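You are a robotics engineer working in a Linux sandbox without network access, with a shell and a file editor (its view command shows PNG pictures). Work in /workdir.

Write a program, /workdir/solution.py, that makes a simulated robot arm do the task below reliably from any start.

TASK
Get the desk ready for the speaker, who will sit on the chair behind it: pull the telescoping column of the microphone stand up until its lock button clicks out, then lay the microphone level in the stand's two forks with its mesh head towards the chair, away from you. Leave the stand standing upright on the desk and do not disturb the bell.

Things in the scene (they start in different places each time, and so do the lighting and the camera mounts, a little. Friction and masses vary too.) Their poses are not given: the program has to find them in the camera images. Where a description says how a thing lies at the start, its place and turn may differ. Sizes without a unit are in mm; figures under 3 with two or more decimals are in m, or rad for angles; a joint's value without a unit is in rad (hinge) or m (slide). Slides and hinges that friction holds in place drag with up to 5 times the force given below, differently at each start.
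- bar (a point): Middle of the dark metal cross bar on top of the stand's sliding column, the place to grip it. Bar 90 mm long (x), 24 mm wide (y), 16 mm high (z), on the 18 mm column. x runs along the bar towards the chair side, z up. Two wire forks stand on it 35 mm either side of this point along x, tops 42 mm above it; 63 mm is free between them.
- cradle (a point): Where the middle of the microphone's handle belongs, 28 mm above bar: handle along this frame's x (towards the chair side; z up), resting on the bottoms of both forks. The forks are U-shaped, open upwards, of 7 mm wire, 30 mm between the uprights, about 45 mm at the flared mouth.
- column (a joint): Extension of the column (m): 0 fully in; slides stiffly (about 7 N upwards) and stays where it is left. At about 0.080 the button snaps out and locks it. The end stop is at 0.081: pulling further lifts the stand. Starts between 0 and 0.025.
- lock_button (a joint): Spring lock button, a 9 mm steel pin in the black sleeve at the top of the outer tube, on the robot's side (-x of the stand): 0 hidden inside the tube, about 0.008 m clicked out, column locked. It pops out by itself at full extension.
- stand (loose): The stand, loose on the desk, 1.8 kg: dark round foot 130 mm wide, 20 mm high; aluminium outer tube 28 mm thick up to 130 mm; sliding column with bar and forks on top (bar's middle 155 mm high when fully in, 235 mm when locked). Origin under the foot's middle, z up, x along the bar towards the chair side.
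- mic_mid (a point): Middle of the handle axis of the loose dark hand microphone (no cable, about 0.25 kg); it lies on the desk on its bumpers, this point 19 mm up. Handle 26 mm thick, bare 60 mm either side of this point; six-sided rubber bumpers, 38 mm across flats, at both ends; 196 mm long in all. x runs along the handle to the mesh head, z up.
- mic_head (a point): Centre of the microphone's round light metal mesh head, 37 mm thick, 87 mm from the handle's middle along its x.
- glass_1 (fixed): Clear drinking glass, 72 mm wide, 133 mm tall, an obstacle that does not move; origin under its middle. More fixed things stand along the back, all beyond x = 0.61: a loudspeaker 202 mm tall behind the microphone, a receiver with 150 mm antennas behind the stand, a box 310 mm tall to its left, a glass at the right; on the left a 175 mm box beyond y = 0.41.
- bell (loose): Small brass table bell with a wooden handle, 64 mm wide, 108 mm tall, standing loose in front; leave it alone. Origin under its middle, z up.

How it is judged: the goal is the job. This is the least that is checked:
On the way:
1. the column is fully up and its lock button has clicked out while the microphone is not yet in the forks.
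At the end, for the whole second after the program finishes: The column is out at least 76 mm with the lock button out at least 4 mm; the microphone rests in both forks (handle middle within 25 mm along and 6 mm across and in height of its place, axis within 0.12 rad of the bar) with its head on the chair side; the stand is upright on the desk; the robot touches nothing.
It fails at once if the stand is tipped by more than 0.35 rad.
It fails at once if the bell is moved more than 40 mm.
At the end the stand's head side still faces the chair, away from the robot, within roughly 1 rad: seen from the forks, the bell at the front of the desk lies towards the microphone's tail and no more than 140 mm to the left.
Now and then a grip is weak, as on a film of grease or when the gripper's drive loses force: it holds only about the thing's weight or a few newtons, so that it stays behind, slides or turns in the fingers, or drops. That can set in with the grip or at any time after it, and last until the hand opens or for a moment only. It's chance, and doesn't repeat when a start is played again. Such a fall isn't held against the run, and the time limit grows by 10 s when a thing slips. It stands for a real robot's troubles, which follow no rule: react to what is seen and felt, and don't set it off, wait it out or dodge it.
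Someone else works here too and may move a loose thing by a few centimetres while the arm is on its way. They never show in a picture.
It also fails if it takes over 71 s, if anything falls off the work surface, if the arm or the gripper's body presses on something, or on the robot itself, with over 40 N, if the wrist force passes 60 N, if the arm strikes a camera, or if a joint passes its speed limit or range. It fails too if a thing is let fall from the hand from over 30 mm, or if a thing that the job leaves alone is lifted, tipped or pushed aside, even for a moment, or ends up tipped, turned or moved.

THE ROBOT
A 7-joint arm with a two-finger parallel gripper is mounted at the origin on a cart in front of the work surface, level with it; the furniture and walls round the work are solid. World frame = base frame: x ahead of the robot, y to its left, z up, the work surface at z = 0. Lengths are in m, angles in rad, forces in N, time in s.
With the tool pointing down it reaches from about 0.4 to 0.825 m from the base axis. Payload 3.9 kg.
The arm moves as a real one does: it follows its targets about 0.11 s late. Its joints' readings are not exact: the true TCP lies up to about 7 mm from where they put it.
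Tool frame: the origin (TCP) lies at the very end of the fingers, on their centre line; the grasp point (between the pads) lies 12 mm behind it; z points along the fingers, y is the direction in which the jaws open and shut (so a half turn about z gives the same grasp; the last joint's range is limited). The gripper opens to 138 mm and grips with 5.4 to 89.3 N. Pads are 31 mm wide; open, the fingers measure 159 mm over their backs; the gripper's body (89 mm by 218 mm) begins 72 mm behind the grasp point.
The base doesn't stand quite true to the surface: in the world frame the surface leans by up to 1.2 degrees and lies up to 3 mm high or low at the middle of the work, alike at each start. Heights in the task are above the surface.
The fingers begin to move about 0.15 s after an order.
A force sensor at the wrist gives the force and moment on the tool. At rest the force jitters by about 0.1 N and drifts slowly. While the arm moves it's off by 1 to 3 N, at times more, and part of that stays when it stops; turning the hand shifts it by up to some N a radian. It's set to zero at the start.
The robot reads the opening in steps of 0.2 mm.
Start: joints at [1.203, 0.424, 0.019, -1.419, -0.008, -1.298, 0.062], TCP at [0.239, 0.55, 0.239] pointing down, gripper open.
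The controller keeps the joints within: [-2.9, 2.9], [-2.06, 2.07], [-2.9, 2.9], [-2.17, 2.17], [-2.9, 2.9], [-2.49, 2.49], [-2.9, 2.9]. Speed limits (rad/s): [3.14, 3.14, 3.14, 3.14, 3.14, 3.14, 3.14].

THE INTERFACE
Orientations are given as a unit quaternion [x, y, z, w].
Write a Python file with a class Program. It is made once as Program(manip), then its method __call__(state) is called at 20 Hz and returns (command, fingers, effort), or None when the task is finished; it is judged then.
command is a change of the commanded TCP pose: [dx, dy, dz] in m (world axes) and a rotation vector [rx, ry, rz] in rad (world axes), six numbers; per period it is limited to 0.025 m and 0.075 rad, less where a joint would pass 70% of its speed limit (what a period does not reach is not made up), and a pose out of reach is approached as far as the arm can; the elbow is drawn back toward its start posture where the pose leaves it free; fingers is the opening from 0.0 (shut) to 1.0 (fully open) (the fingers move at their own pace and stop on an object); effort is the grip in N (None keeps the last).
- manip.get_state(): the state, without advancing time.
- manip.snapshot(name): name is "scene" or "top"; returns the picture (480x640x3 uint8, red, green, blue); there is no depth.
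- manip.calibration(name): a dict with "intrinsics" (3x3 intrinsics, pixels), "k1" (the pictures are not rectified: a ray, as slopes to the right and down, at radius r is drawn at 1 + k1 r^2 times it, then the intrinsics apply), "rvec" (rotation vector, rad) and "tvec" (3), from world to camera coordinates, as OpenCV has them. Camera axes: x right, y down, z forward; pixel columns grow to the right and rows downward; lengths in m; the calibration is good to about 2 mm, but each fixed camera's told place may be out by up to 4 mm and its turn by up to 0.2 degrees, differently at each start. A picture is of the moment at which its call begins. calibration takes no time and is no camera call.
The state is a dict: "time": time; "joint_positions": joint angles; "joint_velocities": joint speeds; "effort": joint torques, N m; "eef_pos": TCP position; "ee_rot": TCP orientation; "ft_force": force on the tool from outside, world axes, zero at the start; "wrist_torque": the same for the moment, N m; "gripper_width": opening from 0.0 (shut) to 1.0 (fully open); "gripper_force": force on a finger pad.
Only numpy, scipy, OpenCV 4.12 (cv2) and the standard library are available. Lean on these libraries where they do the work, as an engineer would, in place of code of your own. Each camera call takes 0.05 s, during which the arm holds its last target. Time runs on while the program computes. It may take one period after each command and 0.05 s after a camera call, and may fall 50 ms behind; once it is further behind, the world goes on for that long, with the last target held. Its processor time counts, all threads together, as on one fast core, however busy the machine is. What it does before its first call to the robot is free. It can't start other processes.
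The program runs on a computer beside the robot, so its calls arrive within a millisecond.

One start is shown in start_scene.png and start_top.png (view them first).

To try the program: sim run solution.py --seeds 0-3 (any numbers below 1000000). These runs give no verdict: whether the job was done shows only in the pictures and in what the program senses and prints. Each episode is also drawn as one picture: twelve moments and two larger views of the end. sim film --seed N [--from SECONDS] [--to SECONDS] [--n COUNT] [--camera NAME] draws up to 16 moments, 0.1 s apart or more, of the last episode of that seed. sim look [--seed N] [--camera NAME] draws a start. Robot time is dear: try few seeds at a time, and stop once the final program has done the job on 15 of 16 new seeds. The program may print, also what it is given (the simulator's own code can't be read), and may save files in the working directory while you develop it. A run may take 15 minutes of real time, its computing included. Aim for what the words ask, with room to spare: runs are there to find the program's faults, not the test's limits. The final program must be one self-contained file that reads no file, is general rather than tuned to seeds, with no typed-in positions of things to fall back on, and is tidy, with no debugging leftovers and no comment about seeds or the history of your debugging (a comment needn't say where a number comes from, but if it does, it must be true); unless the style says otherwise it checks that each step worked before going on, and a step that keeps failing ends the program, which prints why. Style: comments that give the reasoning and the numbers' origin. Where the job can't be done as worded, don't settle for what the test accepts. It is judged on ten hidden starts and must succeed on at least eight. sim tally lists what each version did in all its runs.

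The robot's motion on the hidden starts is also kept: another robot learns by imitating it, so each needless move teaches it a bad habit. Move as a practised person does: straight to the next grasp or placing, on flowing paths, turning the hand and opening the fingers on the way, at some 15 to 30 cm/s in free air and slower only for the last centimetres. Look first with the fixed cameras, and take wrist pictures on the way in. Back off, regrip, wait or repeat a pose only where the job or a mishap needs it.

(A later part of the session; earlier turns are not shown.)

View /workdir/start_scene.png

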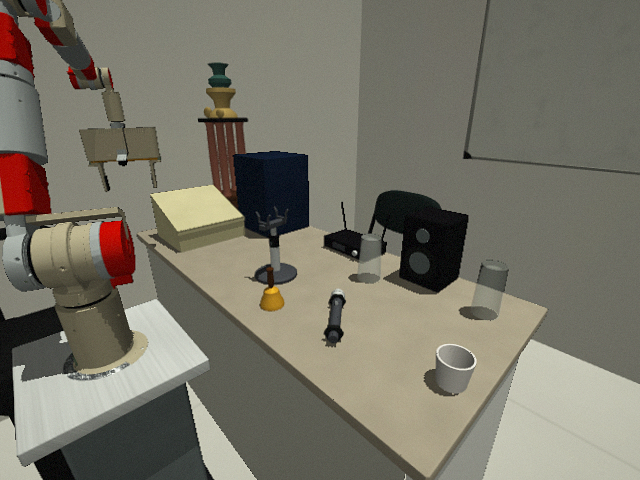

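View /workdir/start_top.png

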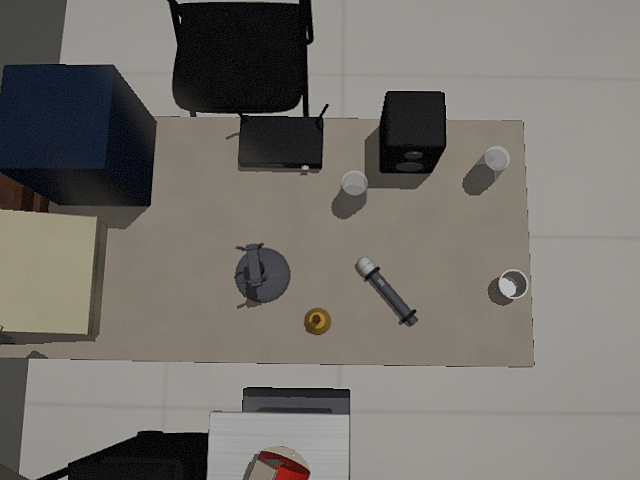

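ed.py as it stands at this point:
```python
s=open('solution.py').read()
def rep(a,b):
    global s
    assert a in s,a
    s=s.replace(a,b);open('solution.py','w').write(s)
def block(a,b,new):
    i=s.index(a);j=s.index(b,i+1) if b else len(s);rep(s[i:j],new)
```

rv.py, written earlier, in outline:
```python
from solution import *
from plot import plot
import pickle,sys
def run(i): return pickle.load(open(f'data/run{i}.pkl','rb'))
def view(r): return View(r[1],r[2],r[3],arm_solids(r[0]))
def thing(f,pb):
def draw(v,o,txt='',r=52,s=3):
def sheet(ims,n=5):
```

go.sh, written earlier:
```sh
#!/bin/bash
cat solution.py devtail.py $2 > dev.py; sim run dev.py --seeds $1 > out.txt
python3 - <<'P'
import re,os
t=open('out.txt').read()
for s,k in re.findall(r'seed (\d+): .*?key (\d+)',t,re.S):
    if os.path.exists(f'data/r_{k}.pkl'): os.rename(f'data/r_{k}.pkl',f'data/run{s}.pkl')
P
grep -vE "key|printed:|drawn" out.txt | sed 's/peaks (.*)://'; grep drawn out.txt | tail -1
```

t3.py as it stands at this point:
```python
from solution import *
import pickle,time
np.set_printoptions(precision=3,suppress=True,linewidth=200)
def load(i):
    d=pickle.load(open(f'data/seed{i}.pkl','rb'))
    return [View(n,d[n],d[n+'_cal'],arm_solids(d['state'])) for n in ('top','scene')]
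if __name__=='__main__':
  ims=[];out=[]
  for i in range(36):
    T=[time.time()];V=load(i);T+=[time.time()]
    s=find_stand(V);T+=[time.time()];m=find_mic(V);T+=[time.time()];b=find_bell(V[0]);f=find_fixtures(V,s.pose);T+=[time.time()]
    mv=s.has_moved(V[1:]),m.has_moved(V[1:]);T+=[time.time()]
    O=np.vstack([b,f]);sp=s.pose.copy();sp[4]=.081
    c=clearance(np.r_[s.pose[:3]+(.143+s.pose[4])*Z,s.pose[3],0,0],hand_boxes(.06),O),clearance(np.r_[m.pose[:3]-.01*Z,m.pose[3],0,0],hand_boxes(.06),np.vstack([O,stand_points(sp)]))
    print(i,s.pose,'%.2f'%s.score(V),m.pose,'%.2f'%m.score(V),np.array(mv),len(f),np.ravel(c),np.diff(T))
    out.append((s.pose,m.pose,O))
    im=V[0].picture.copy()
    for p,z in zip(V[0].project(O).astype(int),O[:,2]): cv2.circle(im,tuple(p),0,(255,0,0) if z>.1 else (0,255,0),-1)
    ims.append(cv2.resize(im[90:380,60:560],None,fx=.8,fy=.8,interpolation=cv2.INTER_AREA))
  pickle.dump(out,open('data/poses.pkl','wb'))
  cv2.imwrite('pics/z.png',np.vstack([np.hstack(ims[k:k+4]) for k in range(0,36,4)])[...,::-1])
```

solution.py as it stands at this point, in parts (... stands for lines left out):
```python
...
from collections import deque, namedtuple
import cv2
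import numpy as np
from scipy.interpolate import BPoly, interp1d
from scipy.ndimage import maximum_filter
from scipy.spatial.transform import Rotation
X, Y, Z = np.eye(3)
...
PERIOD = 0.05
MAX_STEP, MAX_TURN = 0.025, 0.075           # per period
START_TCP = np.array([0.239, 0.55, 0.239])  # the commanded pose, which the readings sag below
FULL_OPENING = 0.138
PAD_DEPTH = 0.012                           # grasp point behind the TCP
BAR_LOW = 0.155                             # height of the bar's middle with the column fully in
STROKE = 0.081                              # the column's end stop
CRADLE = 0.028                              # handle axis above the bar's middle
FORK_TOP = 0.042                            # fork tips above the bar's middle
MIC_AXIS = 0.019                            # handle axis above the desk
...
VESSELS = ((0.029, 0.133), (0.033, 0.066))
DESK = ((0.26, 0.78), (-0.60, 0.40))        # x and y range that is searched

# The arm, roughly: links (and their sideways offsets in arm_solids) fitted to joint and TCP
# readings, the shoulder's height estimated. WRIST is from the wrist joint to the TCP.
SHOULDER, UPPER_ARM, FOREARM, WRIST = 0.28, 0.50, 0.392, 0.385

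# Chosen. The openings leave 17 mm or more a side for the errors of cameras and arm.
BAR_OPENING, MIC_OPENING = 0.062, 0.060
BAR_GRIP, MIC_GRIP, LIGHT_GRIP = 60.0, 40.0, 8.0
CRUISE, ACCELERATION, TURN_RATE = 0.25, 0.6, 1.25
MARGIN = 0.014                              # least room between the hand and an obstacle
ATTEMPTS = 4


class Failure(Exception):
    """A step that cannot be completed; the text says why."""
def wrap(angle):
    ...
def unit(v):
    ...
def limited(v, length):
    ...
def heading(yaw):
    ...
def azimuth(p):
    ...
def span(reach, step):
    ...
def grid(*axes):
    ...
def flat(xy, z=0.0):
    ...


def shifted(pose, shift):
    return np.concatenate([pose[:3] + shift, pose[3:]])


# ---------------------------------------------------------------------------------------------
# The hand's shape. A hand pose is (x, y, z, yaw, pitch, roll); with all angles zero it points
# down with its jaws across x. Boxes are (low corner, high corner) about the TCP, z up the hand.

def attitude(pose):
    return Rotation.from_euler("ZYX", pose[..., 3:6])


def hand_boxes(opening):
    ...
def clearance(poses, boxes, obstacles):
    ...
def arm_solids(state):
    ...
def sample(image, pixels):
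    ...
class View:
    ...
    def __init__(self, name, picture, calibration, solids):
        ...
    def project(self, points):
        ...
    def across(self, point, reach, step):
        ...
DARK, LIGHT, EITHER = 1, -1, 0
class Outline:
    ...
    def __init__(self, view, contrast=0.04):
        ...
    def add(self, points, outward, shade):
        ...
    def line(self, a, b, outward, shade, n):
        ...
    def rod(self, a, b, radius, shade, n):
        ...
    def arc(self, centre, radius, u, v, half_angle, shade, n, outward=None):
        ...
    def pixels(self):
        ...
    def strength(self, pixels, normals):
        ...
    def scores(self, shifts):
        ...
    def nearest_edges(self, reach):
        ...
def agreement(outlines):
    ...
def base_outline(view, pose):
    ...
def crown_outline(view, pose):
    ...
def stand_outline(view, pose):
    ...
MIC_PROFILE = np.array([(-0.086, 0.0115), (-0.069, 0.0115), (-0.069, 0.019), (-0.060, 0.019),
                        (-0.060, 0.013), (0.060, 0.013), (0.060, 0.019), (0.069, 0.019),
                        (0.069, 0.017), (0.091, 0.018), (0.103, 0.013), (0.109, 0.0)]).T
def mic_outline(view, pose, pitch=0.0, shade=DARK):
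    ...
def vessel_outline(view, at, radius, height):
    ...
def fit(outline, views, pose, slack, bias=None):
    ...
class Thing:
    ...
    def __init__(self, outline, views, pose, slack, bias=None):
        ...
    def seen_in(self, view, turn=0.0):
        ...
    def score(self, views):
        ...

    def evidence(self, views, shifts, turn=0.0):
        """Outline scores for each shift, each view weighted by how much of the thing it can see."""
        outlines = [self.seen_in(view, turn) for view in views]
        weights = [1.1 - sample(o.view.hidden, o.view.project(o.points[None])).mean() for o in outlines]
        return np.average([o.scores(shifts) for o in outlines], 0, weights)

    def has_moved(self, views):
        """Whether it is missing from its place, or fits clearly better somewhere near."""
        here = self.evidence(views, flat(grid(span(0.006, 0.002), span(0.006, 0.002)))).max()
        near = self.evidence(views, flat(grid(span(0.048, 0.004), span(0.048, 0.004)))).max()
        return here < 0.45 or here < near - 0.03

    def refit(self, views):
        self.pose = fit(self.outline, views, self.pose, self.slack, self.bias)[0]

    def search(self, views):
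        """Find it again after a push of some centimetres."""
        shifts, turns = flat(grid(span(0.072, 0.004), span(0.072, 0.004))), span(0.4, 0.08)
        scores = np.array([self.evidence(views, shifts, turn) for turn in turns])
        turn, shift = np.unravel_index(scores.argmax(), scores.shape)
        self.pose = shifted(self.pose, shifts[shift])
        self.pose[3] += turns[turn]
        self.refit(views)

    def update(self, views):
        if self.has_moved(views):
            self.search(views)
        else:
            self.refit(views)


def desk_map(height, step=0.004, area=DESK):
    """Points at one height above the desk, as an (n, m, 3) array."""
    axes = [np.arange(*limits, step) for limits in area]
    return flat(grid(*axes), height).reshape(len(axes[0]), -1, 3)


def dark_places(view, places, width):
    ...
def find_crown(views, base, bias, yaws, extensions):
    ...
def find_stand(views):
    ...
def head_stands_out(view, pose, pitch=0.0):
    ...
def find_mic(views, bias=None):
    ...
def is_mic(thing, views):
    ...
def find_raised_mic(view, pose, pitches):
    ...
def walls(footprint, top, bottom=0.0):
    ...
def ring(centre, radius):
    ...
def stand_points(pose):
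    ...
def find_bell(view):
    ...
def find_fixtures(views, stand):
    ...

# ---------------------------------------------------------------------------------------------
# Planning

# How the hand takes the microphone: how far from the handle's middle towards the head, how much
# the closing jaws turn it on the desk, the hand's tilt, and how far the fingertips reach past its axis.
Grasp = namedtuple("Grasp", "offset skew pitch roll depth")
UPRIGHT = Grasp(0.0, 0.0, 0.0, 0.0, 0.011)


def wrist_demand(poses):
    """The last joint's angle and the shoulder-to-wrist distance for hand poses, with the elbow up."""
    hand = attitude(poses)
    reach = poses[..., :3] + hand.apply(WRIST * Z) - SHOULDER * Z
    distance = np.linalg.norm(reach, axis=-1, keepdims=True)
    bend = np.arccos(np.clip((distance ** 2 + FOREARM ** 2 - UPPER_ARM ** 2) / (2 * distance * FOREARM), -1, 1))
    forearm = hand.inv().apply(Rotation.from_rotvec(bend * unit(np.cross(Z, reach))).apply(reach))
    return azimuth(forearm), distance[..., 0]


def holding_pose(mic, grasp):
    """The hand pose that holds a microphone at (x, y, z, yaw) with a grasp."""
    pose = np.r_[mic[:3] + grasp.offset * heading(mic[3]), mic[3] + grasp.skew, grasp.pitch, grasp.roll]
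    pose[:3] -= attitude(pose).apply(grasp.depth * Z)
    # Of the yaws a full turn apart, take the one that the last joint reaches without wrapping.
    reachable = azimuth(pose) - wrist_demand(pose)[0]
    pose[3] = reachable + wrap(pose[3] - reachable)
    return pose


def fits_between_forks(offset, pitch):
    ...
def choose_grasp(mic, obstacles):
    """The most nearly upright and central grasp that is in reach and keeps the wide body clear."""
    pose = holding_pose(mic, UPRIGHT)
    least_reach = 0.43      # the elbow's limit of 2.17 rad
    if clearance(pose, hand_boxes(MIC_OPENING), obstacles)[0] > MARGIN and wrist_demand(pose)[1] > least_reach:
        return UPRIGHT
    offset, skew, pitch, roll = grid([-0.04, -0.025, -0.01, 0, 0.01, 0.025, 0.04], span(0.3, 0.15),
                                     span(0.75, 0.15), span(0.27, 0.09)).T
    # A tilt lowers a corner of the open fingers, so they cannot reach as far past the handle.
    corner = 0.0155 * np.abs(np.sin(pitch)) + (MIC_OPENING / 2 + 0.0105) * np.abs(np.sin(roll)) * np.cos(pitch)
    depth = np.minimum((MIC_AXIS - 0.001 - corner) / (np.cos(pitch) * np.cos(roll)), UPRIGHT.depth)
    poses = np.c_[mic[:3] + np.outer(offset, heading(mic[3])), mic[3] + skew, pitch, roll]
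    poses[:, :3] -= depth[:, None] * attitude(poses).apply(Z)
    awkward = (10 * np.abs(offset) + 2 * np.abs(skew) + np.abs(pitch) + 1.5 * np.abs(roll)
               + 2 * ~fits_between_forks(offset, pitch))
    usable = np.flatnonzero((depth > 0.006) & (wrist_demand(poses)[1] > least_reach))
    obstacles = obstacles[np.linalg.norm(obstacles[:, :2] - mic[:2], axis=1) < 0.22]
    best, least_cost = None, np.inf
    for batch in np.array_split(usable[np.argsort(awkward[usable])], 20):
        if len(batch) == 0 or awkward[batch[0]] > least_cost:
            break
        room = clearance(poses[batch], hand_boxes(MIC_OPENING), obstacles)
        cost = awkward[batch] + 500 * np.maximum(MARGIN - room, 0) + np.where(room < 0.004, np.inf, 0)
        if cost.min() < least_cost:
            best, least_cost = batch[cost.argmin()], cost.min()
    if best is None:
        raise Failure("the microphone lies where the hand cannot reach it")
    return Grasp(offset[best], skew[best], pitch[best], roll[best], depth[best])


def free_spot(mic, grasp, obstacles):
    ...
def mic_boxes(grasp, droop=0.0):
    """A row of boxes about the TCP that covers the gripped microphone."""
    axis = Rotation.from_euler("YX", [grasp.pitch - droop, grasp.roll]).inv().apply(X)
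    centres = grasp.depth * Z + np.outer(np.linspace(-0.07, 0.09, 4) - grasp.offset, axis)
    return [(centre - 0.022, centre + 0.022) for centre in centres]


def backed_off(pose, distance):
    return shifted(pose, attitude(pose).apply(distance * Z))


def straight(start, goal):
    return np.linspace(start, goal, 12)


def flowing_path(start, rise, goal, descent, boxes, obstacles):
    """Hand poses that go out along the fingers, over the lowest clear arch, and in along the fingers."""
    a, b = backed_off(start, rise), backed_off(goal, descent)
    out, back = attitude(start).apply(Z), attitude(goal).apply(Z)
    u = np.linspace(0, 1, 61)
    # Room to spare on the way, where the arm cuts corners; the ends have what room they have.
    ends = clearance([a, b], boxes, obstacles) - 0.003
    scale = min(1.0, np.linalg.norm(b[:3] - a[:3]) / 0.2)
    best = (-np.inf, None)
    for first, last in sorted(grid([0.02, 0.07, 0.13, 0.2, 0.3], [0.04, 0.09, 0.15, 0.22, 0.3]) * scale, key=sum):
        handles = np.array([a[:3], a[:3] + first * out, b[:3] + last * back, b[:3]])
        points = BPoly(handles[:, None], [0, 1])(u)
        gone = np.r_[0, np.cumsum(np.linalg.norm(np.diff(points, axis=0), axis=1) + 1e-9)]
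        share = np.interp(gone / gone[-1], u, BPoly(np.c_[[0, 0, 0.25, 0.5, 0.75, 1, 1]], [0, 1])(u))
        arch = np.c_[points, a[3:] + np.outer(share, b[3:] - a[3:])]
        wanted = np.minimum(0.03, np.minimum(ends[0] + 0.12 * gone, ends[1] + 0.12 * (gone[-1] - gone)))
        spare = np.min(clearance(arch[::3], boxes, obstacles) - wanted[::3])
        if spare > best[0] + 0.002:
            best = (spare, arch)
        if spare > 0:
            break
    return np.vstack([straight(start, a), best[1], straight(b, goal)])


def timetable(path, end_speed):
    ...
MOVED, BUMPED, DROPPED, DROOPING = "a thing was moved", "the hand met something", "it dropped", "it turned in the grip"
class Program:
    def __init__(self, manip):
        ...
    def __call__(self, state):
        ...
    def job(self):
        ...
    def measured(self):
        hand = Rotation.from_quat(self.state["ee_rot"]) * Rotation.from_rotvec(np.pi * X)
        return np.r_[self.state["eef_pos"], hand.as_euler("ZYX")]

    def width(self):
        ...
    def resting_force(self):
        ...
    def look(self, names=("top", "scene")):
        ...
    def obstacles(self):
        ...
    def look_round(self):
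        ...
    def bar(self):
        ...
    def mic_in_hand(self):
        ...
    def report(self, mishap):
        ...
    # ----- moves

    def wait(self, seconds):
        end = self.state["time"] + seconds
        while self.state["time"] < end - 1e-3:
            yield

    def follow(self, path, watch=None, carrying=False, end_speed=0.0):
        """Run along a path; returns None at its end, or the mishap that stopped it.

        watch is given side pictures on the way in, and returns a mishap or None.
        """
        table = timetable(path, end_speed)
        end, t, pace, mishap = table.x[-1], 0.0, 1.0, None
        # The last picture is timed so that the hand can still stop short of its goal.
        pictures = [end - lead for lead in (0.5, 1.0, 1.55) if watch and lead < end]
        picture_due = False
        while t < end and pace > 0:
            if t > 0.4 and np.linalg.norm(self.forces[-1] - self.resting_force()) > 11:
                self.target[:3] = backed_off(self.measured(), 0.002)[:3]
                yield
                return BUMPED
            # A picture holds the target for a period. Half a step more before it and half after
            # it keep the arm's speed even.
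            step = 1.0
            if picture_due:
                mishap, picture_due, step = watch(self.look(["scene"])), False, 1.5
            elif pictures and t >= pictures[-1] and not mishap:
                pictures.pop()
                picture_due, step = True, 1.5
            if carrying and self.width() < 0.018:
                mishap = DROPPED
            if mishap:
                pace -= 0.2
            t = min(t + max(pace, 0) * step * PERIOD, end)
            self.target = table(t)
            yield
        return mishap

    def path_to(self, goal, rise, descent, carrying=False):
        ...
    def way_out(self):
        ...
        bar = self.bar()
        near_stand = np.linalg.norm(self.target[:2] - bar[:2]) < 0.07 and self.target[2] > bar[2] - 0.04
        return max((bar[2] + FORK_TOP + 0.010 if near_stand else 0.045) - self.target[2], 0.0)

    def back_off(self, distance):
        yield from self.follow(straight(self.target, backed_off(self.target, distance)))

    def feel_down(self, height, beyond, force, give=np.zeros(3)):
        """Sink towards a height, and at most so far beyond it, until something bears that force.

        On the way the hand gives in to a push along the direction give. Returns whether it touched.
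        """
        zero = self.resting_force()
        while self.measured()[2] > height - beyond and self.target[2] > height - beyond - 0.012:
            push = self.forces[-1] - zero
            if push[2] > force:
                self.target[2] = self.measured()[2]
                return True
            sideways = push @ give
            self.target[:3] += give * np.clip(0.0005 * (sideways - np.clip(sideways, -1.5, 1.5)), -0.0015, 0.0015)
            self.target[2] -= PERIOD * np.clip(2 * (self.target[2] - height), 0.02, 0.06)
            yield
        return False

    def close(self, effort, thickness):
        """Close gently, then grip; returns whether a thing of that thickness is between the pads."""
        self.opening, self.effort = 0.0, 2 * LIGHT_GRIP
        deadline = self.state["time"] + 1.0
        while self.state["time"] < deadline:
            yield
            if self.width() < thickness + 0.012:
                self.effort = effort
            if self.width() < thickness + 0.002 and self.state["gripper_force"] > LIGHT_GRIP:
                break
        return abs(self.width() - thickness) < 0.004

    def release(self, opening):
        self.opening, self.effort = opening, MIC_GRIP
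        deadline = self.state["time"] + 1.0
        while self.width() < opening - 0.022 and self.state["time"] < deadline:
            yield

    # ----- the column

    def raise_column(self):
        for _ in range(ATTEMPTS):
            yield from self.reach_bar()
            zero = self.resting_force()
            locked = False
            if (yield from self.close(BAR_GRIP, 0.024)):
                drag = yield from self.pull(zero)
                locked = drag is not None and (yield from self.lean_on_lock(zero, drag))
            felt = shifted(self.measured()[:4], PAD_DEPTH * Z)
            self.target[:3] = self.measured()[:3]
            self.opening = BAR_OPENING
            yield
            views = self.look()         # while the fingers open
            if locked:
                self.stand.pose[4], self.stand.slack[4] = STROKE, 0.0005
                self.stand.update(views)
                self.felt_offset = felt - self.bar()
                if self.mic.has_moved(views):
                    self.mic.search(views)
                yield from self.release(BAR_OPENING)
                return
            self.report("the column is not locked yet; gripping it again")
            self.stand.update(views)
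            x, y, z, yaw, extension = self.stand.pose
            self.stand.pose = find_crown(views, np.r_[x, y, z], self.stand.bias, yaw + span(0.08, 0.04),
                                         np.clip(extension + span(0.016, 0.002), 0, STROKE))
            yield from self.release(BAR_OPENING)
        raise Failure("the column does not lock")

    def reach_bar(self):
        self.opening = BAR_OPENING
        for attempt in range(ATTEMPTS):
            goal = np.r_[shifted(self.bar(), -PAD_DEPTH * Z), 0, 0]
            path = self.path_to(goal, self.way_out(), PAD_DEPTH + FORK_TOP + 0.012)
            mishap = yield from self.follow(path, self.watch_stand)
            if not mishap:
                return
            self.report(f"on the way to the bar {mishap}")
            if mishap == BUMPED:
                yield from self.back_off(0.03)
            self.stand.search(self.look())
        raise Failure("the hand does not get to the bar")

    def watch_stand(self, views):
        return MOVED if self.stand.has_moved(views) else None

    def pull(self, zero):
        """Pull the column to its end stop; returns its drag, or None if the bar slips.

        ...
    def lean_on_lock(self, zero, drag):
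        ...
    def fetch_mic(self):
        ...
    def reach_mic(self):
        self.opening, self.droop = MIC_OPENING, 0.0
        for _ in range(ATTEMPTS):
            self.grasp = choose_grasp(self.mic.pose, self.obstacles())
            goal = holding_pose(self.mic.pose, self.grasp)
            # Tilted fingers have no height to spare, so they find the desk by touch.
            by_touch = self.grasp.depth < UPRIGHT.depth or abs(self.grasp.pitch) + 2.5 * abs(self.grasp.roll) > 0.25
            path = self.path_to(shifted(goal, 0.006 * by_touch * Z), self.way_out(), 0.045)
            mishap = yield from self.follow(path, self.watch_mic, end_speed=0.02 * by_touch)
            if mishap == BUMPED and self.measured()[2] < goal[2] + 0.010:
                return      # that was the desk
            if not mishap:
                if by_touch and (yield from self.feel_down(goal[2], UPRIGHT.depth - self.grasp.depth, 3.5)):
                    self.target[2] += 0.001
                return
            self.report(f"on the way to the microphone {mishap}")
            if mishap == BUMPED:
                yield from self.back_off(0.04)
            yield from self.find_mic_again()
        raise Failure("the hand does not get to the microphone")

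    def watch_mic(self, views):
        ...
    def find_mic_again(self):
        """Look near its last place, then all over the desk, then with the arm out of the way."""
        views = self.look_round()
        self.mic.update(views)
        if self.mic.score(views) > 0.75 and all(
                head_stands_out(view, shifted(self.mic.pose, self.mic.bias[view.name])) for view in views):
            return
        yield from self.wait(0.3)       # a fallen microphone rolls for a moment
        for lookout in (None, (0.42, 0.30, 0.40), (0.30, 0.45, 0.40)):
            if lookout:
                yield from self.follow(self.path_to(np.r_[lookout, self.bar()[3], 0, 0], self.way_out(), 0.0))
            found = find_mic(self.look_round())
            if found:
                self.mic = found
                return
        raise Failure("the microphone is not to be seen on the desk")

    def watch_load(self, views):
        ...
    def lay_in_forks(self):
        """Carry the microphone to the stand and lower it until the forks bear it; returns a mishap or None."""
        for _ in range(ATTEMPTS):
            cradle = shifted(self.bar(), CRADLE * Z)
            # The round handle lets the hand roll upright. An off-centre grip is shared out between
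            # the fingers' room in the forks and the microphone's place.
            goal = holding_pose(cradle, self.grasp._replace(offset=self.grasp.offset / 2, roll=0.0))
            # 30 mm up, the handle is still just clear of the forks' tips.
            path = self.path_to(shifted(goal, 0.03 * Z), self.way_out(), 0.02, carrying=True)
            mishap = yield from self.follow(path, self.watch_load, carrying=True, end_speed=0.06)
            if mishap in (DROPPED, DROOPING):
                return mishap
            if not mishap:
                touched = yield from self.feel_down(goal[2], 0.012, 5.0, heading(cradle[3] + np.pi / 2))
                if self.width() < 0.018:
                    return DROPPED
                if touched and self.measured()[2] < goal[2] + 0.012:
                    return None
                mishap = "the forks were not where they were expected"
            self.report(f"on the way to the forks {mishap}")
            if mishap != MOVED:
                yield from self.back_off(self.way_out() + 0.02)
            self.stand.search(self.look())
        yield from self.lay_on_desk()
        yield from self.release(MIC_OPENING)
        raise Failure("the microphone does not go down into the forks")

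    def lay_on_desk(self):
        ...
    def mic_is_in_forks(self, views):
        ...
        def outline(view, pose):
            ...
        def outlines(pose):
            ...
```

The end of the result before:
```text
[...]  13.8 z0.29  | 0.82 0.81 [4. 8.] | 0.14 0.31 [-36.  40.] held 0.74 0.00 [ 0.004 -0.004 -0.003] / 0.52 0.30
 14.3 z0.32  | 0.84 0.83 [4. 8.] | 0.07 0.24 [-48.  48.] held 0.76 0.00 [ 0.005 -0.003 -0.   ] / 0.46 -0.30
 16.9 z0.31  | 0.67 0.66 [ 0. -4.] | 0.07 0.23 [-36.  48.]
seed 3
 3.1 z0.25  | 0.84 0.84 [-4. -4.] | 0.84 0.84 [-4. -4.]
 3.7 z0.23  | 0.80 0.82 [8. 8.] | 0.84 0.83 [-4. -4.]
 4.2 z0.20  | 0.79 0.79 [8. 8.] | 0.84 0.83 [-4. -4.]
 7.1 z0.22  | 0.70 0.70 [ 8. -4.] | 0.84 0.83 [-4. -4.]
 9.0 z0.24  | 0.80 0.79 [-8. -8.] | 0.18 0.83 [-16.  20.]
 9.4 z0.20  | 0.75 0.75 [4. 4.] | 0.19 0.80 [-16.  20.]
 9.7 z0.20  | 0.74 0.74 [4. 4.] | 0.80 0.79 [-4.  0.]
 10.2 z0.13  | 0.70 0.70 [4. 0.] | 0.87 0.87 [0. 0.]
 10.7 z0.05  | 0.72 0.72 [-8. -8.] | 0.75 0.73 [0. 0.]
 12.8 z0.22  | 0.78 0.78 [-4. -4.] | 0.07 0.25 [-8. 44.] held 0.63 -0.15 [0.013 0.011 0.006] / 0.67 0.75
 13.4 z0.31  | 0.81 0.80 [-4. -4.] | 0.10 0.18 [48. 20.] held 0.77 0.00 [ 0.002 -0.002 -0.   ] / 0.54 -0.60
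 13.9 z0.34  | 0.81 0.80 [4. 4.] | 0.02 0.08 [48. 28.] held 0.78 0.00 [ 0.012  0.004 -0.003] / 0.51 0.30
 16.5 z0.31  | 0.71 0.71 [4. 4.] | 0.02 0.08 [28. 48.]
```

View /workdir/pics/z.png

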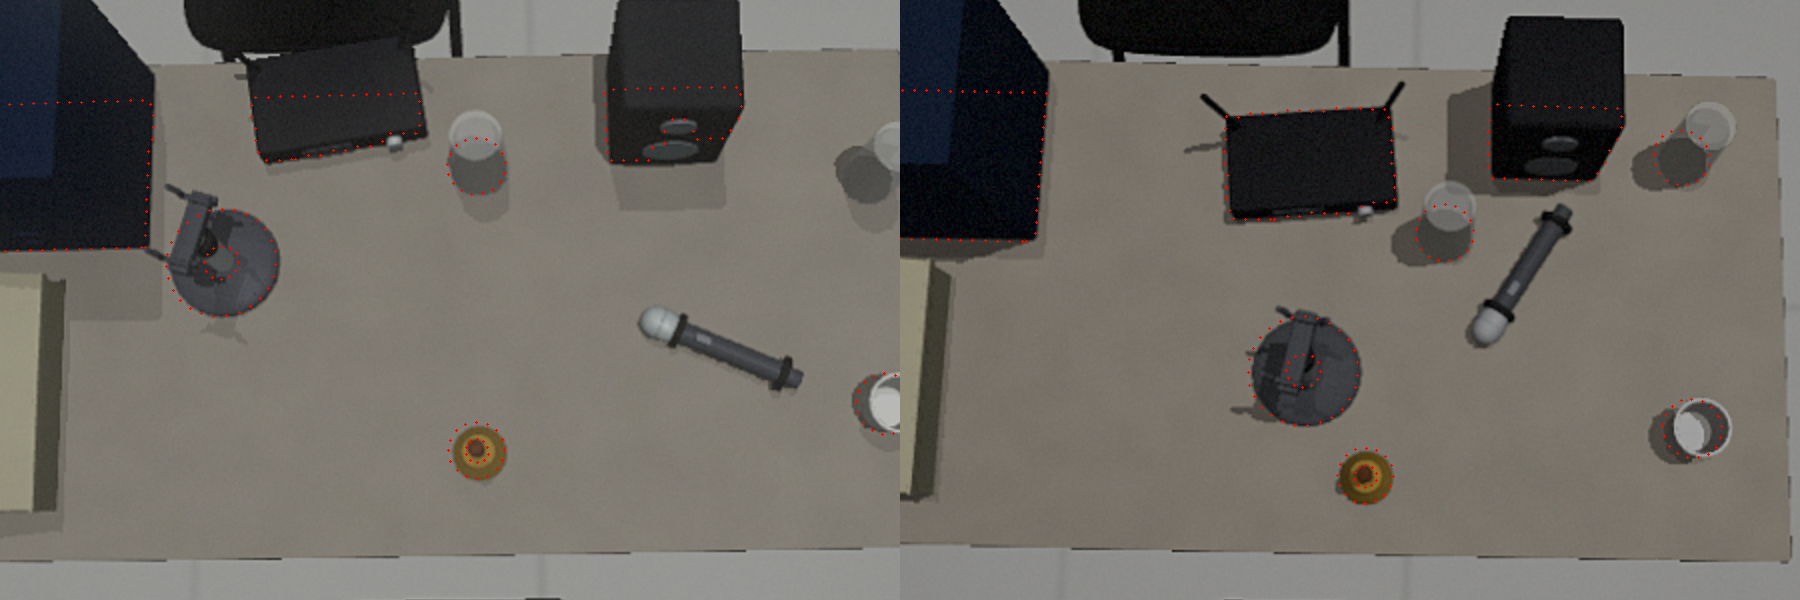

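```bash
cd /workdir; export OMP_NUM_THREADS=1; python3 - <<'E'
from ed import *
block("    def raise_column","    def watch_stand",'''    def raise_column(self):
        for _ in range(ATTEMPTS):
            grip = yield from self.reach_bar()
            zero, locked = self.resting_force(), False
            if (yield from self.close(BAR_GRIP, grip.thickness)):
                drag = yield from self.pull(zero)
                locked = drag is not None and (yield from self.lean_on_lock(zero, drag))
            felt = self.measured()[:4] + [0, 0, PAD_DEPTH, -grip.turn]
            self.target[:3], self.opening = self.measured()[:3], grip.opening
            yield
            views = self.look()         # while the fingers open
            if locked:
                # Nearly weightless, the stand has centred and squared itself in the jaws.
                self.stand.pose[3:], self.stand.slack[4] = (felt[3], STROKE), 0.0005
                self.stand.update(views, turned=False)
                self.felt_offset = felt - self.bar()
                if self.mic.has_moved(views):
                    self.mic.search(views)
                yield from self.release(grip.opening)
                return
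            self.report("the column is not locked yet; gripping it again")
            self.stand.pose = find_crown(views, self.stand.pose[:3], self.stand.bias, self.stand.pose[3:4],
                                         np.arange(0, STROKE + 0.001, 0.0015))
            self.stand.update(views, turned=False)
            yield from self.release(grip.opening)
        raise Failure("the column does not lock")

    def reach_bar(self):
        for _ in range(ATTEMPTS):
            goals = [np.r_[self.bar() + [0, 0, -PAD_DEPTH, grip.turn], 0, 0] for grip in BAR_GRIPS]
            room = clearance(goals, hand_boxes(0.0)[1:], self.fixtures)
            choice = np.argmax(np.minimum(room, MARGIN))
            self.opening = BAR_GRIPS[choice].opening
            path = self.path_to(goals[choice], self.way_out(), PAD_DEPTH + FORK_TOP + 0.012)
            mishap = yield from self.follow(path, self.watch_stand)
            if not mishap:
                return BAR_GRIPS[choice]
            self.report(f"on the way to the bar {mishap}")
            if mishap == BUMPED:
                yield from self.back_off(0.03)
            self.stand.search(self.look())
        raise Failure("the hand does not get to the bar")

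''')
rep('''UPRIGHT = Grasp(0.0, 0.0, 0.0, 0.0, 0.011)
''','''UPRIGHT = Grasp(0.0, 0.0, 0.0, 0.0, 0.011)

# The bar is gripped by its sides, between the forks, or by its ends where the tall box leaves no
# room for the gripper's body.
BarGrip = namedtuple("BarGrip", "turn thickness opening")
BAR_GRIPS = (BarGrip(0.0, 0.024, 0.062), BarGrip(np.pi / 2, 0.090, 0.130))
''')
rep('''# Chosen. The openings leave 17 mm or more a side for the errors of cameras and arm.
BAR_OPENING, MIC_OPENING = 0.062, 0.060
BAR_GRIP, MIC_GRIP, LIGHT_GRIP = 60.0, 40.0, 8.0
''','''# Chosen.
MIC_OPENING = 0.060                         # 17 mm a side for the errors of cameras and arm
BAR_EFFORT, MIC_EFFORT, LIGHT_EFFORT = 60.0, 40.0, 8.0
''')
rep("BAR_GRIP,","BAR_EFFORT,");rep("MIC_GRIP","MIC_EFFORT");rep("LIGHT_GRIP","LIGHT_EFFORT")
block("    def has_moved","def desk_map",'''    def has_moved(self, views):
        """Whether it is missing from its place, fits clearly better nearby, or its edges draw it away."""
        here = self.evidence(views, flat(grid(span(0.008, 0.002), span(0.008, 0.002)))).max()
        near = self.evidence(views, flat(grid(span(0.048, 0.004), span(0.048, 0.004)))).max()
        return (here < 0.45 or here < near - 0.04
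                or np.linalg.norm(self.refitted(views, turned=False)[:2] - self.pose[:2]) > 0.009)

    def refitted(self, views, turned=True):
        slack = self.slack.copy()
        slack[3] *= 1.0 if turned else 0.01
        return fit(self.outline, views, self.pose, slack, self.bias)[0]

    def search(self, views, turned=True):
        """Find it again after a push of some centimetres."""
        shifts, turns = flat(grid(span(0.072, 0.004), span(0.072, 0.004))), span(0.4 * turned, 0.08)
        # Where the pictures cannot tell, it is taken not to have turned.
        scores = np.array([self.evidence(views, shifts, turn) - 0.05 * abs(turn) for turn in turns])
        turn, shift = np.unravel_index(scores.argmax(), scores.shape)
        self.pose = shifted(self.pose, shifts[shift])
        self.pose[3] += turns[turn]
        self.pose = self.refitted(views, turned)


''')
rep("self.stand.update(views, turned=False)","self.stand.search(views, turned=False)")
block("        self.mic.update(views)","        yield from self.wait(0.3)","""        self.mic.search(views)
        if is_mic(self.mic, views):
            return
""")
rep("found = find_mic(self.look_round())","found = find_mic(self.look_round(), self.mic.bias)")
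E
python3 - <<'E'
from rv import *
from t3 import load
import time
for nm in 'sm':
  miss=0;E=[];T=[];fp=0
  for i in range(36):
    V=load(i);t=find_stand(V) if nm=='s' else find_mic(V);p=t.pose.copy();t0=time.time();fp+=t.has_moved(V[1:]);T.append(time.time()-t0)
    a0=azimuth(p[:3]-V[1].eye)
    for a in (a0,a0+np.pi,p[3],p[3]+np.pi):
        t.pose=shifted(p,.016*heading(a));t.pose[3]+=np.random.uniform(-.1,.1);miss+=not t.has_moved(V[1:]);t.search(V[1:]);E.append(t.pose-p)
  print(nm,'fp',fp,'miss',miss,np.std(E,0),np.abs(E).max(0),np.mean(T))
E
./go.sh 6,13,19,27; python3 -c "
from rv import *
plots([0,6,13,19,27],0,24)"
```

View /workdir/pics/p.png

```text
s fp 0 miss 2 [0.    0.    0.    0.046 0.001] [0.001 0.001 0.    0.327 0.005] 0.01750944720374213
m fp 0 miss 28 [0.    0.    0.    0.008] [0.002 0.001 0.    0.025] 0.00812827878528171
seed 6: ran (17.13 s, 0.73 s of it while the program computed)
   {'wrist_N': 16.07, 'joint_speed': 0.39}
      5.6 pull ext0 4.6 end 83.3 drag 9.3; lock True lifted 3.6
      10.0 feel True dz 0.2 xy [1.4 3.4] give [0. 0.]
      10.0 at mic [ 0.5644 -0.1485  0.0209 -0.9759] [ 0.01   -0.3     0.3     0.09    0.0104] felt [-0.0008  0.0042 -0.003  -0.    ]
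      14.6 feel True dz -1.5 xy [0.  0.4] give [0. 0.]
      in forks True ag 0.72 [-8.3  1.2 -2. ] yaw -0.000 pitch -0.009
    The column is locked and the microphone lies in the forks.
seed 13: ran (15.89 s, 1.99 s of it while the program computed)
   {'wrist_N': 24.16, 'joint_speed': 0.31}
      5.6 pull ext0 2.4 end 83.2 drag 15.8; lock True lifted 4.2
    7.2 s: on the way to the microphone the hand met something
    9.7 s: on the way to the microphone the hand met something
    11.7 s: on the way to the microphone the hand met something
    13.5 s: on the way to the microphone the hand met something
    Giving up: the hand does not get to the microphone.
seed 19: ran (17.24 s, 0.64 s of it while the program computed)
   {'wrist_N': 19.45, 'joint_speed': 0.45}
      5.2 pull ext0 12.5 end 82.9 drag 15.8; lock True lifted 5.3
      10.1 feel True dz 3.2 xy [0.5 0. ] give [0. 0.]
      10.1 at mic [ 0.4008 -0.2006  0.0177  0.2009] [0.     0.     0.     0.18   0.0109] felt [-0.0009  0.0001 -0.0045 -0.    ]
      14.7 feel True dz 2.4 xy [ 2.  -1.6] give [0. 0.]
      in forks True ag 0.83 [ 4.6 -0.  -1.8] yaw -0.033 pitch -0.011
    The column is locked and the microphone lies in the forks.
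seed 27: ran (22.33 s, 1.23 s of it while the program computed)
   {'wrist_N': 36.02, 'joint_speed': 0.28}; upsets: ['mic was moved 32 mm at 9.2 s']
      6.1 pull ext0 2.1 end 81.0 drag 15.6; lock True lifted 4.4
    10.0 s: on the way to the microphone a thing was moved
      12.2 feel True dz 2.2 xy [0.4 0.3] give [0. 0.]
      12.2 at mic [ 0.5771 -0.251   0.0196  2.5897] [ 0.01    0.3     0.3    -0.18    0.0069] felt [-0.     0.003 -0.005  0.   ]
    13.4 s: picking the microphone up again: the fingers missed it
      14.0 feel True dz 2.2 xy [ 1.5 16.8] give [0. 0.]
      14.0 at mic [ 0.5787 -0.2525  0.0195  2.6278] [ 0.01    0.3     0.3    -0.18    0.0069] felt [-0.     0.003 -0.005  0.   ]
      19.9 feel True dz 1.9 xy [ 0.3 -0.4] give [0. 0.]
      in forks True ag 0.76 [-14.   2.  -3.] yaw -0.031 pitch -0.010
    The column is locked and the microphone lies in the forks.
4 run
seed 27 drawn, picture: /workdir/pics/film_55_27.png
```

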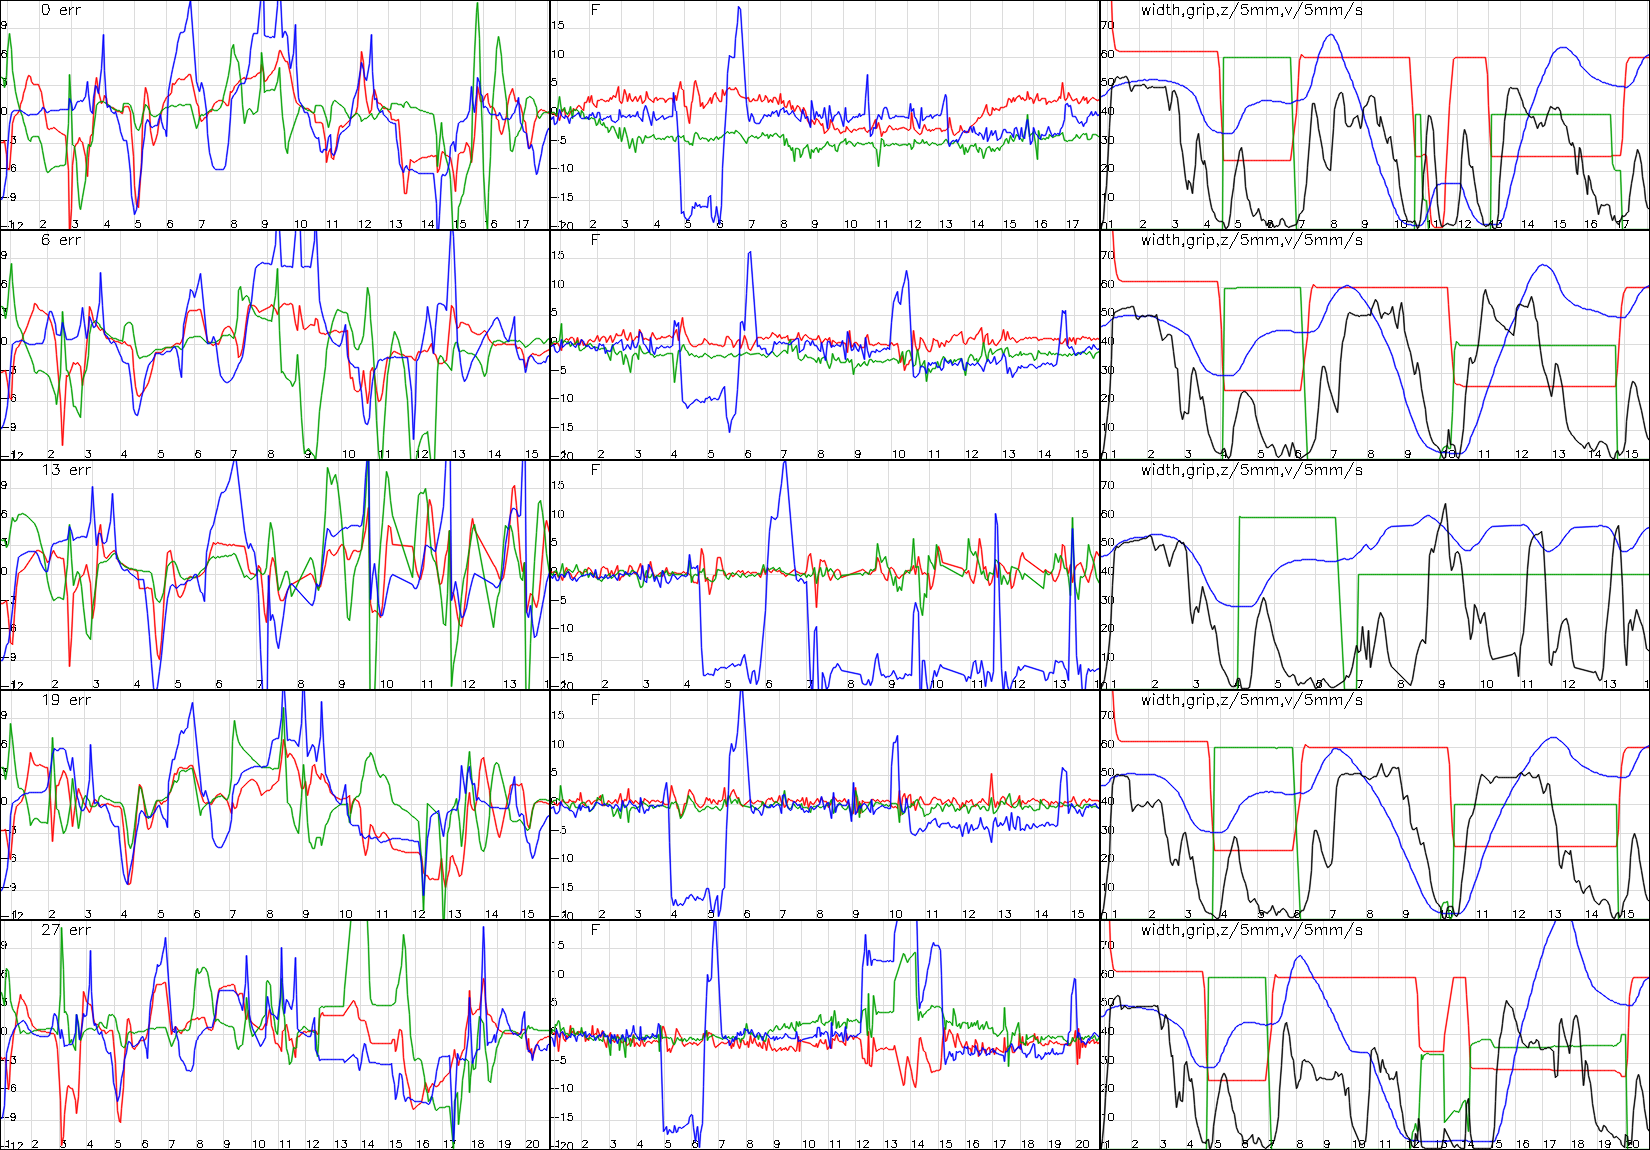

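```bash
cd /workdir; export OMP_NUM_THREADS=1; python3 - <<'E'
from rv import *
L=run(0)[0];print(L[(L[:,0]>10.3)&(L[:,0]<11.4)][:,[0,9,12,13,14]])
from ed import *
rep('''    return Rotation.from_euler("ZYX", pose[..., 3:6])''','''    return Rotation.from_euler("ZXY", pose[..., 3:6])''')
rep("(x, y, z, yaw, pitch, roll)","(x, y, z, yaw, roll, pitch)");rep('hand.as_euler("ZYX")','hand.as_euler("ZXY")')
rep("grasp.skew, grasp.pitch, grasp.roll]","grasp.skew, grasp.roll, grasp.pitch]");rep("mic[3] + skew, pitch, roll]","mic[3] + skew, roll, pitch]")
rep('''Rotation.from_euler("YX", [grasp.pitch - droop, grasp.roll]).inv().apply(X)''','''Rotation.from_rotvec((droop - grasp.pitch) * Y).apply(X)''')
rep("0.0155 * np.abs(np.sin(pitch)) + (MIC_OPENING / 2 + 0.0105) * np.abs(np.sin(roll)) * np.cos(pitch)","0.0155 * np.abs(np.sin(pitch)) * np.cos(roll) + (MIC_OPENING / 2 + 0.0105) * np.abs(np.sin(roll))")
rep("""    awkward = (10 * np.abs(offset) + 2 * np.abs(skew) + np.abs(pitch) + 1.5 * np.abs(roll)
               + 2 * ~fits""","""    # Pads that are both skewed and tilted tend to wedge the handle against the desk.
    tilt = np.abs(pitch) + 1.5 * np.abs(roll)
    awkward = (10 * np.abs(offset) + tilt + np.abs(skew) * (2 + 20 * tilt)
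               + 2 * ~fits""")
rep("span(0.008, 0.002), span(0.008, 0.002)","span(0.0045, 0.0015), span(0.0045, 0.0015)")
rep("- 0.05 * abs(turn)","- 0.2 * abs(turn)")
rep("self.pose = self.refitted(views, turned)","self.pose = self.refitted(views, turned=turns[turn] != 0)")
rep("slack[3] *= 1.0 if turned else 0.01","slack[3] *= 1.0 if turned else 0.1")
rep("def refitted(self, views, turned=True)","def refitted(self, views, turned)")
# opening on the way
rep("carrying=False, end_speed=0.0):","carrying=False, end_speed=0.0, opening=None):")
rep("""returns a mishap or None.
        \"\"\"
        table""","""returns a mishap or None. The fingers
        narrow to opening halfway, when they are clear of what they have let go.
        \"\"\"
        table""")
rep("""            self.target = table(t)
""","""            self.target = table(t)
            if opening and t > end / 2:
                self.opening = opening
""")
rep("self.opening, self.droop = MIC_OPENING, 0.0","self.droop = 0.0")
rep("end_speed=0.02 * by_touch)","end_speed=0.02 * by_touch, opening=MIC_OPENING)")
rep("""            self.opening = BAR_GRIPS[choice].opening
""","""            self.opening = max(self.opening, BAR_GRIPS[choice].opening)
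""")
rep("self.follow(path, self.watch_stand)","self.follow(path, self.watch_stand, opening=BAR_GRIPS[choice].opening)")
rep("self.target[2] += 0.001","self.target[2] += 0.002")
block("    def close(","    def release",'''    def close(self, effort, thickness):
        """Close gently, then grip; returns whether a thing of that thickness is between the pads.

        A thing that sits askew keeps the jaws a little wider; it squares up when it is lifted.
        """
        self.opening, self.effort = 0.0, 2 * LIGHT_EFFORT
        deadline = self.state["time"] + 0.6
        while self.state["time"] < deadline:
            yield
            if self.width() < thickness + 0.012:
                self.effort = effort
            if self.width() < thickness + 0.002 and self.state["gripper_force"] > LIGHT_EFFORT:
                break
        return thickness - 0.004 < self.width() < thickness + 0.010

''')
block("    def feel_down(","    def close(",'''    def feel_down(self, height, beyond, force, across=np.zeros(3)):
        """Sink towards a height, and at most so far beyond it, until something bears that force.

        In the direction across, the hand gives in to a push, and it sinks more slowly while the
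        arm sways off its line. Returns whether it touched.
        """
        zero = self.resting_force()
        while self.measured()[2] > height - beyond and self.target[2] > height - beyond - 0.012:
            push = self.forces[-1] - zero
            if push[2] > force:
                self.target[2] = self.measured()[2]
                return True
            sideways = push @ across - np.clip(push @ across, -2, 2)     # less than 2 N may be noise
            self.target[:3] += across * np.clip(0.0005 * sideways, -0.0015, 0.0015)
            swaying = abs((self.measured()[:3] - self.target[:3]) @ across) > 0.005
            self.target[2] -= PERIOD * (0.01 if swaying else np.clip(2.5 * (self.target[2] - height), 0.02, 0.06))
            yield
        return False

''')
rep("""    a, b = backed_off(start, rise), backed_off(goal, descent)
""","""    a, b = (in_the_open(backed_off(pose, way), boxes, obstacles) for pose, way in ((start, rise), (goal, descent)))
""")
rep("def straight(",'''def in_the_open(pose, boxes, obstacles):
    """A low pose backed out from between the things on the desk, until the hand has room to turn."""
    for _ in range(4):
        if pose[2] > 0.12 or clearance(pose, boxes, obstacles)[0] > 0.025:
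            break
        pose = backed_off(pose, 0.02)
    return pose


def straight(''')
rep("""        if spare > best[0] + 0.002:
            best = (spare, arch)
""","""        merit = min(spare, 0) - 0.03 * (first + last)       # a last millimetre is not worth a detour
        if merit > best[0]:
            best = (merit, arch)
""")
E
python3 - <<'E'
from rv import *
from t3 import load
import time
for nm in 'sm':
  miss=0;E=[];T=[];fp=0
  for i in range(36):
    V=load(i);t=find_stand(V) if nm=='s' else find_mic(V);p=t.pose.copy();t0=time.time();fp+=t.has_moved(V[1:]);T.append(time.time()-t0)
    a0=azimuth(p[:3]-V[1].eye)
    for a in (a0,a0+np.pi,p[3],p[3]+np.pi):
        t.pose=shifted(p,.016*heading(a));miss+=not t.has_moved(V[1:]);t.search(V[1:]);E.append(t.pose-p)
  print(nm,'fp',fp,'miss',miss,np.std(E,0),np.abs(E).max(0),np.mean(T))
R=[]
for i,(s,m,O) in enumerate(pickle.load(open('data/poses.pkl','rb'))):
  for k in range(6):
    m2=shifted(m,.03*(k>0)*heading(k*1.257))
    s2=s.copy();s2[4]=.081;O2=np.vstack([O,stand_points(s2)])
    try: g=choose_grasp(m2,O2)
    except Failure: print(i,k,'fail');continue
    h=holding_pose(m2,g);B=hand_boxes(.06);out=[]
    for a,r,b,d,bx,o in((np.r_[s[:2],.224,s[3],0,0],.064,h,.045,B,O2),(h,.037,np.r_[s[:2],.283,s[3],0,g.pitch],.02,hand_boxes(.026)+mic_boxes(g),O2)):
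        p=flowing_path(a,r,b,d,bx,o);tt=timetable(p,0);out+=[tt.x[-1],p[:,2].max(),clearance(p[12:-12],bx,o).min(),clearance(p,bx,O).min(),wrist_demand(p)[1].min()]
    R.append(out)
    if g!=UPRIGHT: print(i,k,np.array(g),np.array(out))
print(np.min(R,0),np.max(R,0))
E
./go.sh 6,13,27
```

```text
[[10.35   0.01  -0.47  60.064  0.   ]
 [10.4    0.009 -0.428 60.064  0.   ]
 [10.45   0.008 -0.444 60.064  0.   ]
 [10.5    0.008  0.172 60.064  0.   ]
 [10.55   0.007 -0.275 53.987  0.   ]
 [10.6    0.006  0.02  43.237  0.   ]
 [10.65   0.006  0.032 30.382  0.   ]
 [10.7    0.006  2.812 25.475 39.997]
 [10.75   0.006  6.919 25.475 39.996]
 [10.8    0.006  2.331 25.475 39.996]
 [10.85   0.006 -3.79  25.475 39.997]
 [10.9    0.007 -3.345 25.708 13.038]
 [10.95   0.011 -2.257 25.942 10.138]
 [11.     0.017 -2.491 25.942  9.837]
 [11.05   0.023 -1.092 25.475  9.963]
 [11.1    0.033  0.016 14.49   0.   ]
 [11.15   0.043 -0.523  5.142  0.   ]
 [11.2    0.052 -0.93   1.87   0.   ]
 [11.25   0.062  0.93   0.701  0.   ]
 [11.3    0.069  1.264  0.467  0.   ]
 [11.35   0.075  1.153  0.467  0.   ]]
s fp 0 miss 0 [0.    0.    0.    0.008 0.001] [0.    0.001 0.    0.056 0.005] 0.017709394296010334
m fp 0 miss 1 [0.    0.    0.    0.004] [0.001 0.    0.    0.013] 0.00819478432337443
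0 5 [0.01  0.    0.    0.    0.011] [3.472 0.346 0.01  0.021 0.602 3.119 0.342 0.003 0.003 0.602]
6 0 [0.04 0.   0.3  0.09 0.01] [3.901 0.303 0.01  0.014 0.664 3.605 0.32  0.007 0.014 0.694]
6 1 [0.04  0.    0.45  0.09  0.009] [3.884 0.303 0.001 0.001 0.664 3.563 0.317 0.001 0.001 0.734]
6 2 [0.    0.    0.    0.27  0.007] [3.326 0.319 0.01  0.015 0.505 2.934 0.321 0.01  0.015 0.505]
6 3 [0.    0.    0.    0.09  0.011] [3.489 0.32  0.01  0.016 0.556 3.236 0.319 0.014 0.016 0.556]
6 4 [0.    0.    0.    0.27  0.007] [3.468 0.319 0.01  0.015 0.553 3.079 0.321 0.01  0.015 0.553]
6 5 [0.04  0.    0.15  0.    0.011] [3.435 0.307 0.01  0.014 0.664 3.16  0.313 0.011 0.014 0.696]
7 1 [-0.01   0.    -0.15   0.     0.011] [3.116 0.305 0.01  0.019 0.469 2.832 0.323 0.011 0.019 0.469]
11 2 [ 0.     0.     0.    -0.09   0.011] [3.489 0.318 0.01  0.034 0.459 3.241 0.323 0.014 0.015 0.459]
19 0 [0.    0.    0.    0.18  0.011] [3.799 0.318 0.01  0.014 0.504 3.381 0.324 0.014 0.014 0.504]
19 1 [0.01  0.    0.3   0.    0.011] [3.623 0.318 0.01  0.022 0.557 3.214 0.31  0.008 0.022 0.557]
19 2 [0.    0.    0.    0.27  0.007] [3.671 0.302 0.01  0.011 0.497 3.358 0.324 0.01  0.011 0.497]
19 3 [0.    0.    0.    0.09  0.011] [3.75  0.302 0.01  0.019 0.471 3.539 0.341 0.014 0.019 0.471]
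19 5 [0.01  0.    0.    0.    0.011] [3.729 0.318 0.01  0.017 0.496 3.375 0.31  0.014 0.017 0.496]
22 1 [0.01  0.    0.15  0.    0.011] [3.573 0.32  0.01  0.018 0.57  3.391 0.325 0.008 0.    0.637]
26 0 [-0.01   0.     0.     0.     0.011] [2.946 0.331 0.01  0.019 0.619 2.823 0.351 0.014 0.019 0.63 ]
26 1 [-0.01   0.    -0.3    0.     0.011] [3.31  0.325 0.01  0.015 0.619 2.866 0.323 0.007 0.015 0.557]
26 2 [ 0.     0.    -0.15   0.     0.011] [2.91  0.33  0.01  0.014 0.617 2.614 0.331 0.011 0.014 0.606]
26 5 [-0.01   0.     0.    -0.18   0.011] [2.997 0.306 0.01  0.015 0.595 2.631 0.325 0.014 0.015 0.595]
27 0 [0.04  0.3   0.45  0.    0.011] [4.141 0.344 0.01  0.014 0.456 3.924 0.304 0.    0.    0.456]
27 1 [ 0.04   0.3    0.45  -0.09   0.009] [4.14  0.344 0.01  0.012 0.459 4.298 0.305 0.    0.    0.453]
27 2 [0.04  0.    0.45  0.09  0.009] [4.161 0.317 0.    0.017 0.432 4.036 0.389 0.    0.017 0.432]
27 3 [ 0.     0.     0.    -0.27   0.007] [4.501 0.322 0.01  0.016 0.577 4.13  0.321 0.01  0.016 0.613]
27 4 [-0.01   0.15   0.    -0.27   0.007] [4.491 0.32  0.01  0.014 0.577 4.348 0.349 0.01  0.014 0.613]
27 5 [ 0.04   0.3    0.6   -0.09   0.007] [4.189 0.343 0.01  0.007 0.428 3.976 0.382 0.    0.    0.414]
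28 1 [-0.01   0.     0.     0.     0.011] [3.32  0.322 0.01  0.02  0.519 3.278 0.337 0.014 0.02  0.519]
33 4 [ 0.     0.     0.    -0.09   0.011] [4.159 0.302 0.01  0.019 0.658 4.037 0.326 0.014 0.019 0.694]
33 5 [ 0.     0.     0.    -0.09   0.011] [4.032 0.305 0.01  0.02  0.675 3.933 0.326 0.014 0.016 0.694]
34 2 [0.    0.    0.    0.09  0.011] [3.302 0.322 0.01  0.09  0.453 3.396 0.363 0.014 0.039 0.453]
[2.853 0.3   0.    0.    0.428 2.577 0.304 0.    0.    0.414] [5.637 0.382 0.01  0.108 0.675 5.253 0.436 0.014 0.087 0.734]
seed 6: ran (22.82 s, 0.87 s of it while the program computed)
   {'wrist_N': 19.6, 'joint_speed': 0.37}
      5.6 pull ext0 4.6 end 83.3 drag 9.2; lock True lifted 3.6
      10.7 feel True dz 0.6 xy [1.  1.2] give [0. 0.]
      10.7 at mic [ 0.5644 -0.1485  0.0209 -0.9759] [0.04   0.     0.3    0.09   0.0103] felt [-0.001   0.0043 -0.0032  0.0007]
      13.5 feel True dz 1.2 xy [0.1 0.1] give [0. 0.]
    13.8 s: picking the microphone up again: it lay too close to something for a grip that fits the forks
      15.9 at mic [ 0.5167 -0.1824  0.0196 -0.9819] [0.    0.    0.    0.    0.011] felt [-0.001   0.0043 -0.0032  0.0007]
      20.3 feel True dz -0.6 xy [1.3 0.1] give [0. 0.]
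      in forks True ag 0.74 [-2.7  0.4 -1.7] yaw -0.031 pitch -0.008
    The column is locked and the microphone lies in the forks.
seed 13: ran (19.75 s, 0.85 s of it while the program computed)
   {'wrist_N': 19.21, 'joint_speed': 0.4}; upsets: ['mic was moved 32 mm at 9.2 s']
      5.6 pull ext0 2.4 end 83.2 drag 15.9; lock True lifted 4.2
    9.8 s: on the way to the microphone a thing was moved
      11.7 at mic [ 0.471  -0.3819  0.0189  1.1516] [0.    0.    0.    0.    0.011] felt [-0.0053  0.0009 -0.0013 -0.0017]
      17.2 feel True dz -3.9 xy [-0.8  2.7] give [0. 0.]
      in forks True ag 0.78 [-3.5  2.4 -1.9] yaw -0.027 pitch -0.014
    The column is locked and the microphone lies in the forks.
seed 27: ran (28.72 s, 1.07 s of it while the program computed)
   {'wrist_N': 20.44, 'joint_speed': 0.69}; upsets: ['mic was moved 32 mm at 9.2 s']
      6.1 pull ext0 2.1 end 81.0 drag 15.7; lock True lifted 4.4
    10.0 s: on the way to the microphone a thing was moved
      16.1 feel True dz 0.7 xy [-0.2  0.9] give [0. 0.]
      16.1 at mic [ 0.577  -0.251   0.0197  2.5899] [0.04  0.    0.45  0.    0.011] felt [-0.      0.003  -0.0051  0.0045]
      18.3 feel True dz 3.6 xy [1.1 1.8] give [0. 0.]
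    18.5 s: picking the microphone up again: it lay too close to something for a grip that fits the forks
      21.0 at mic [ 0.5551 -0.3206  0.0192  2.5802] [0.    0.    0.    0.    0.011] felt [-0.      0.003  -0.0051  0.0045]
      26.2 feel True dz 1.6 xy [ 0.8 -0.7] give [0. 0.]
      in forks True ag 0.75 [-0.7  1.3 -3.6] yaw -0.032 pitch -0.004
    The column is locked and the microphone lies in the forks.
3 run
seed 27 drawn, picture: /workdir/pics/film_58_27.png
```

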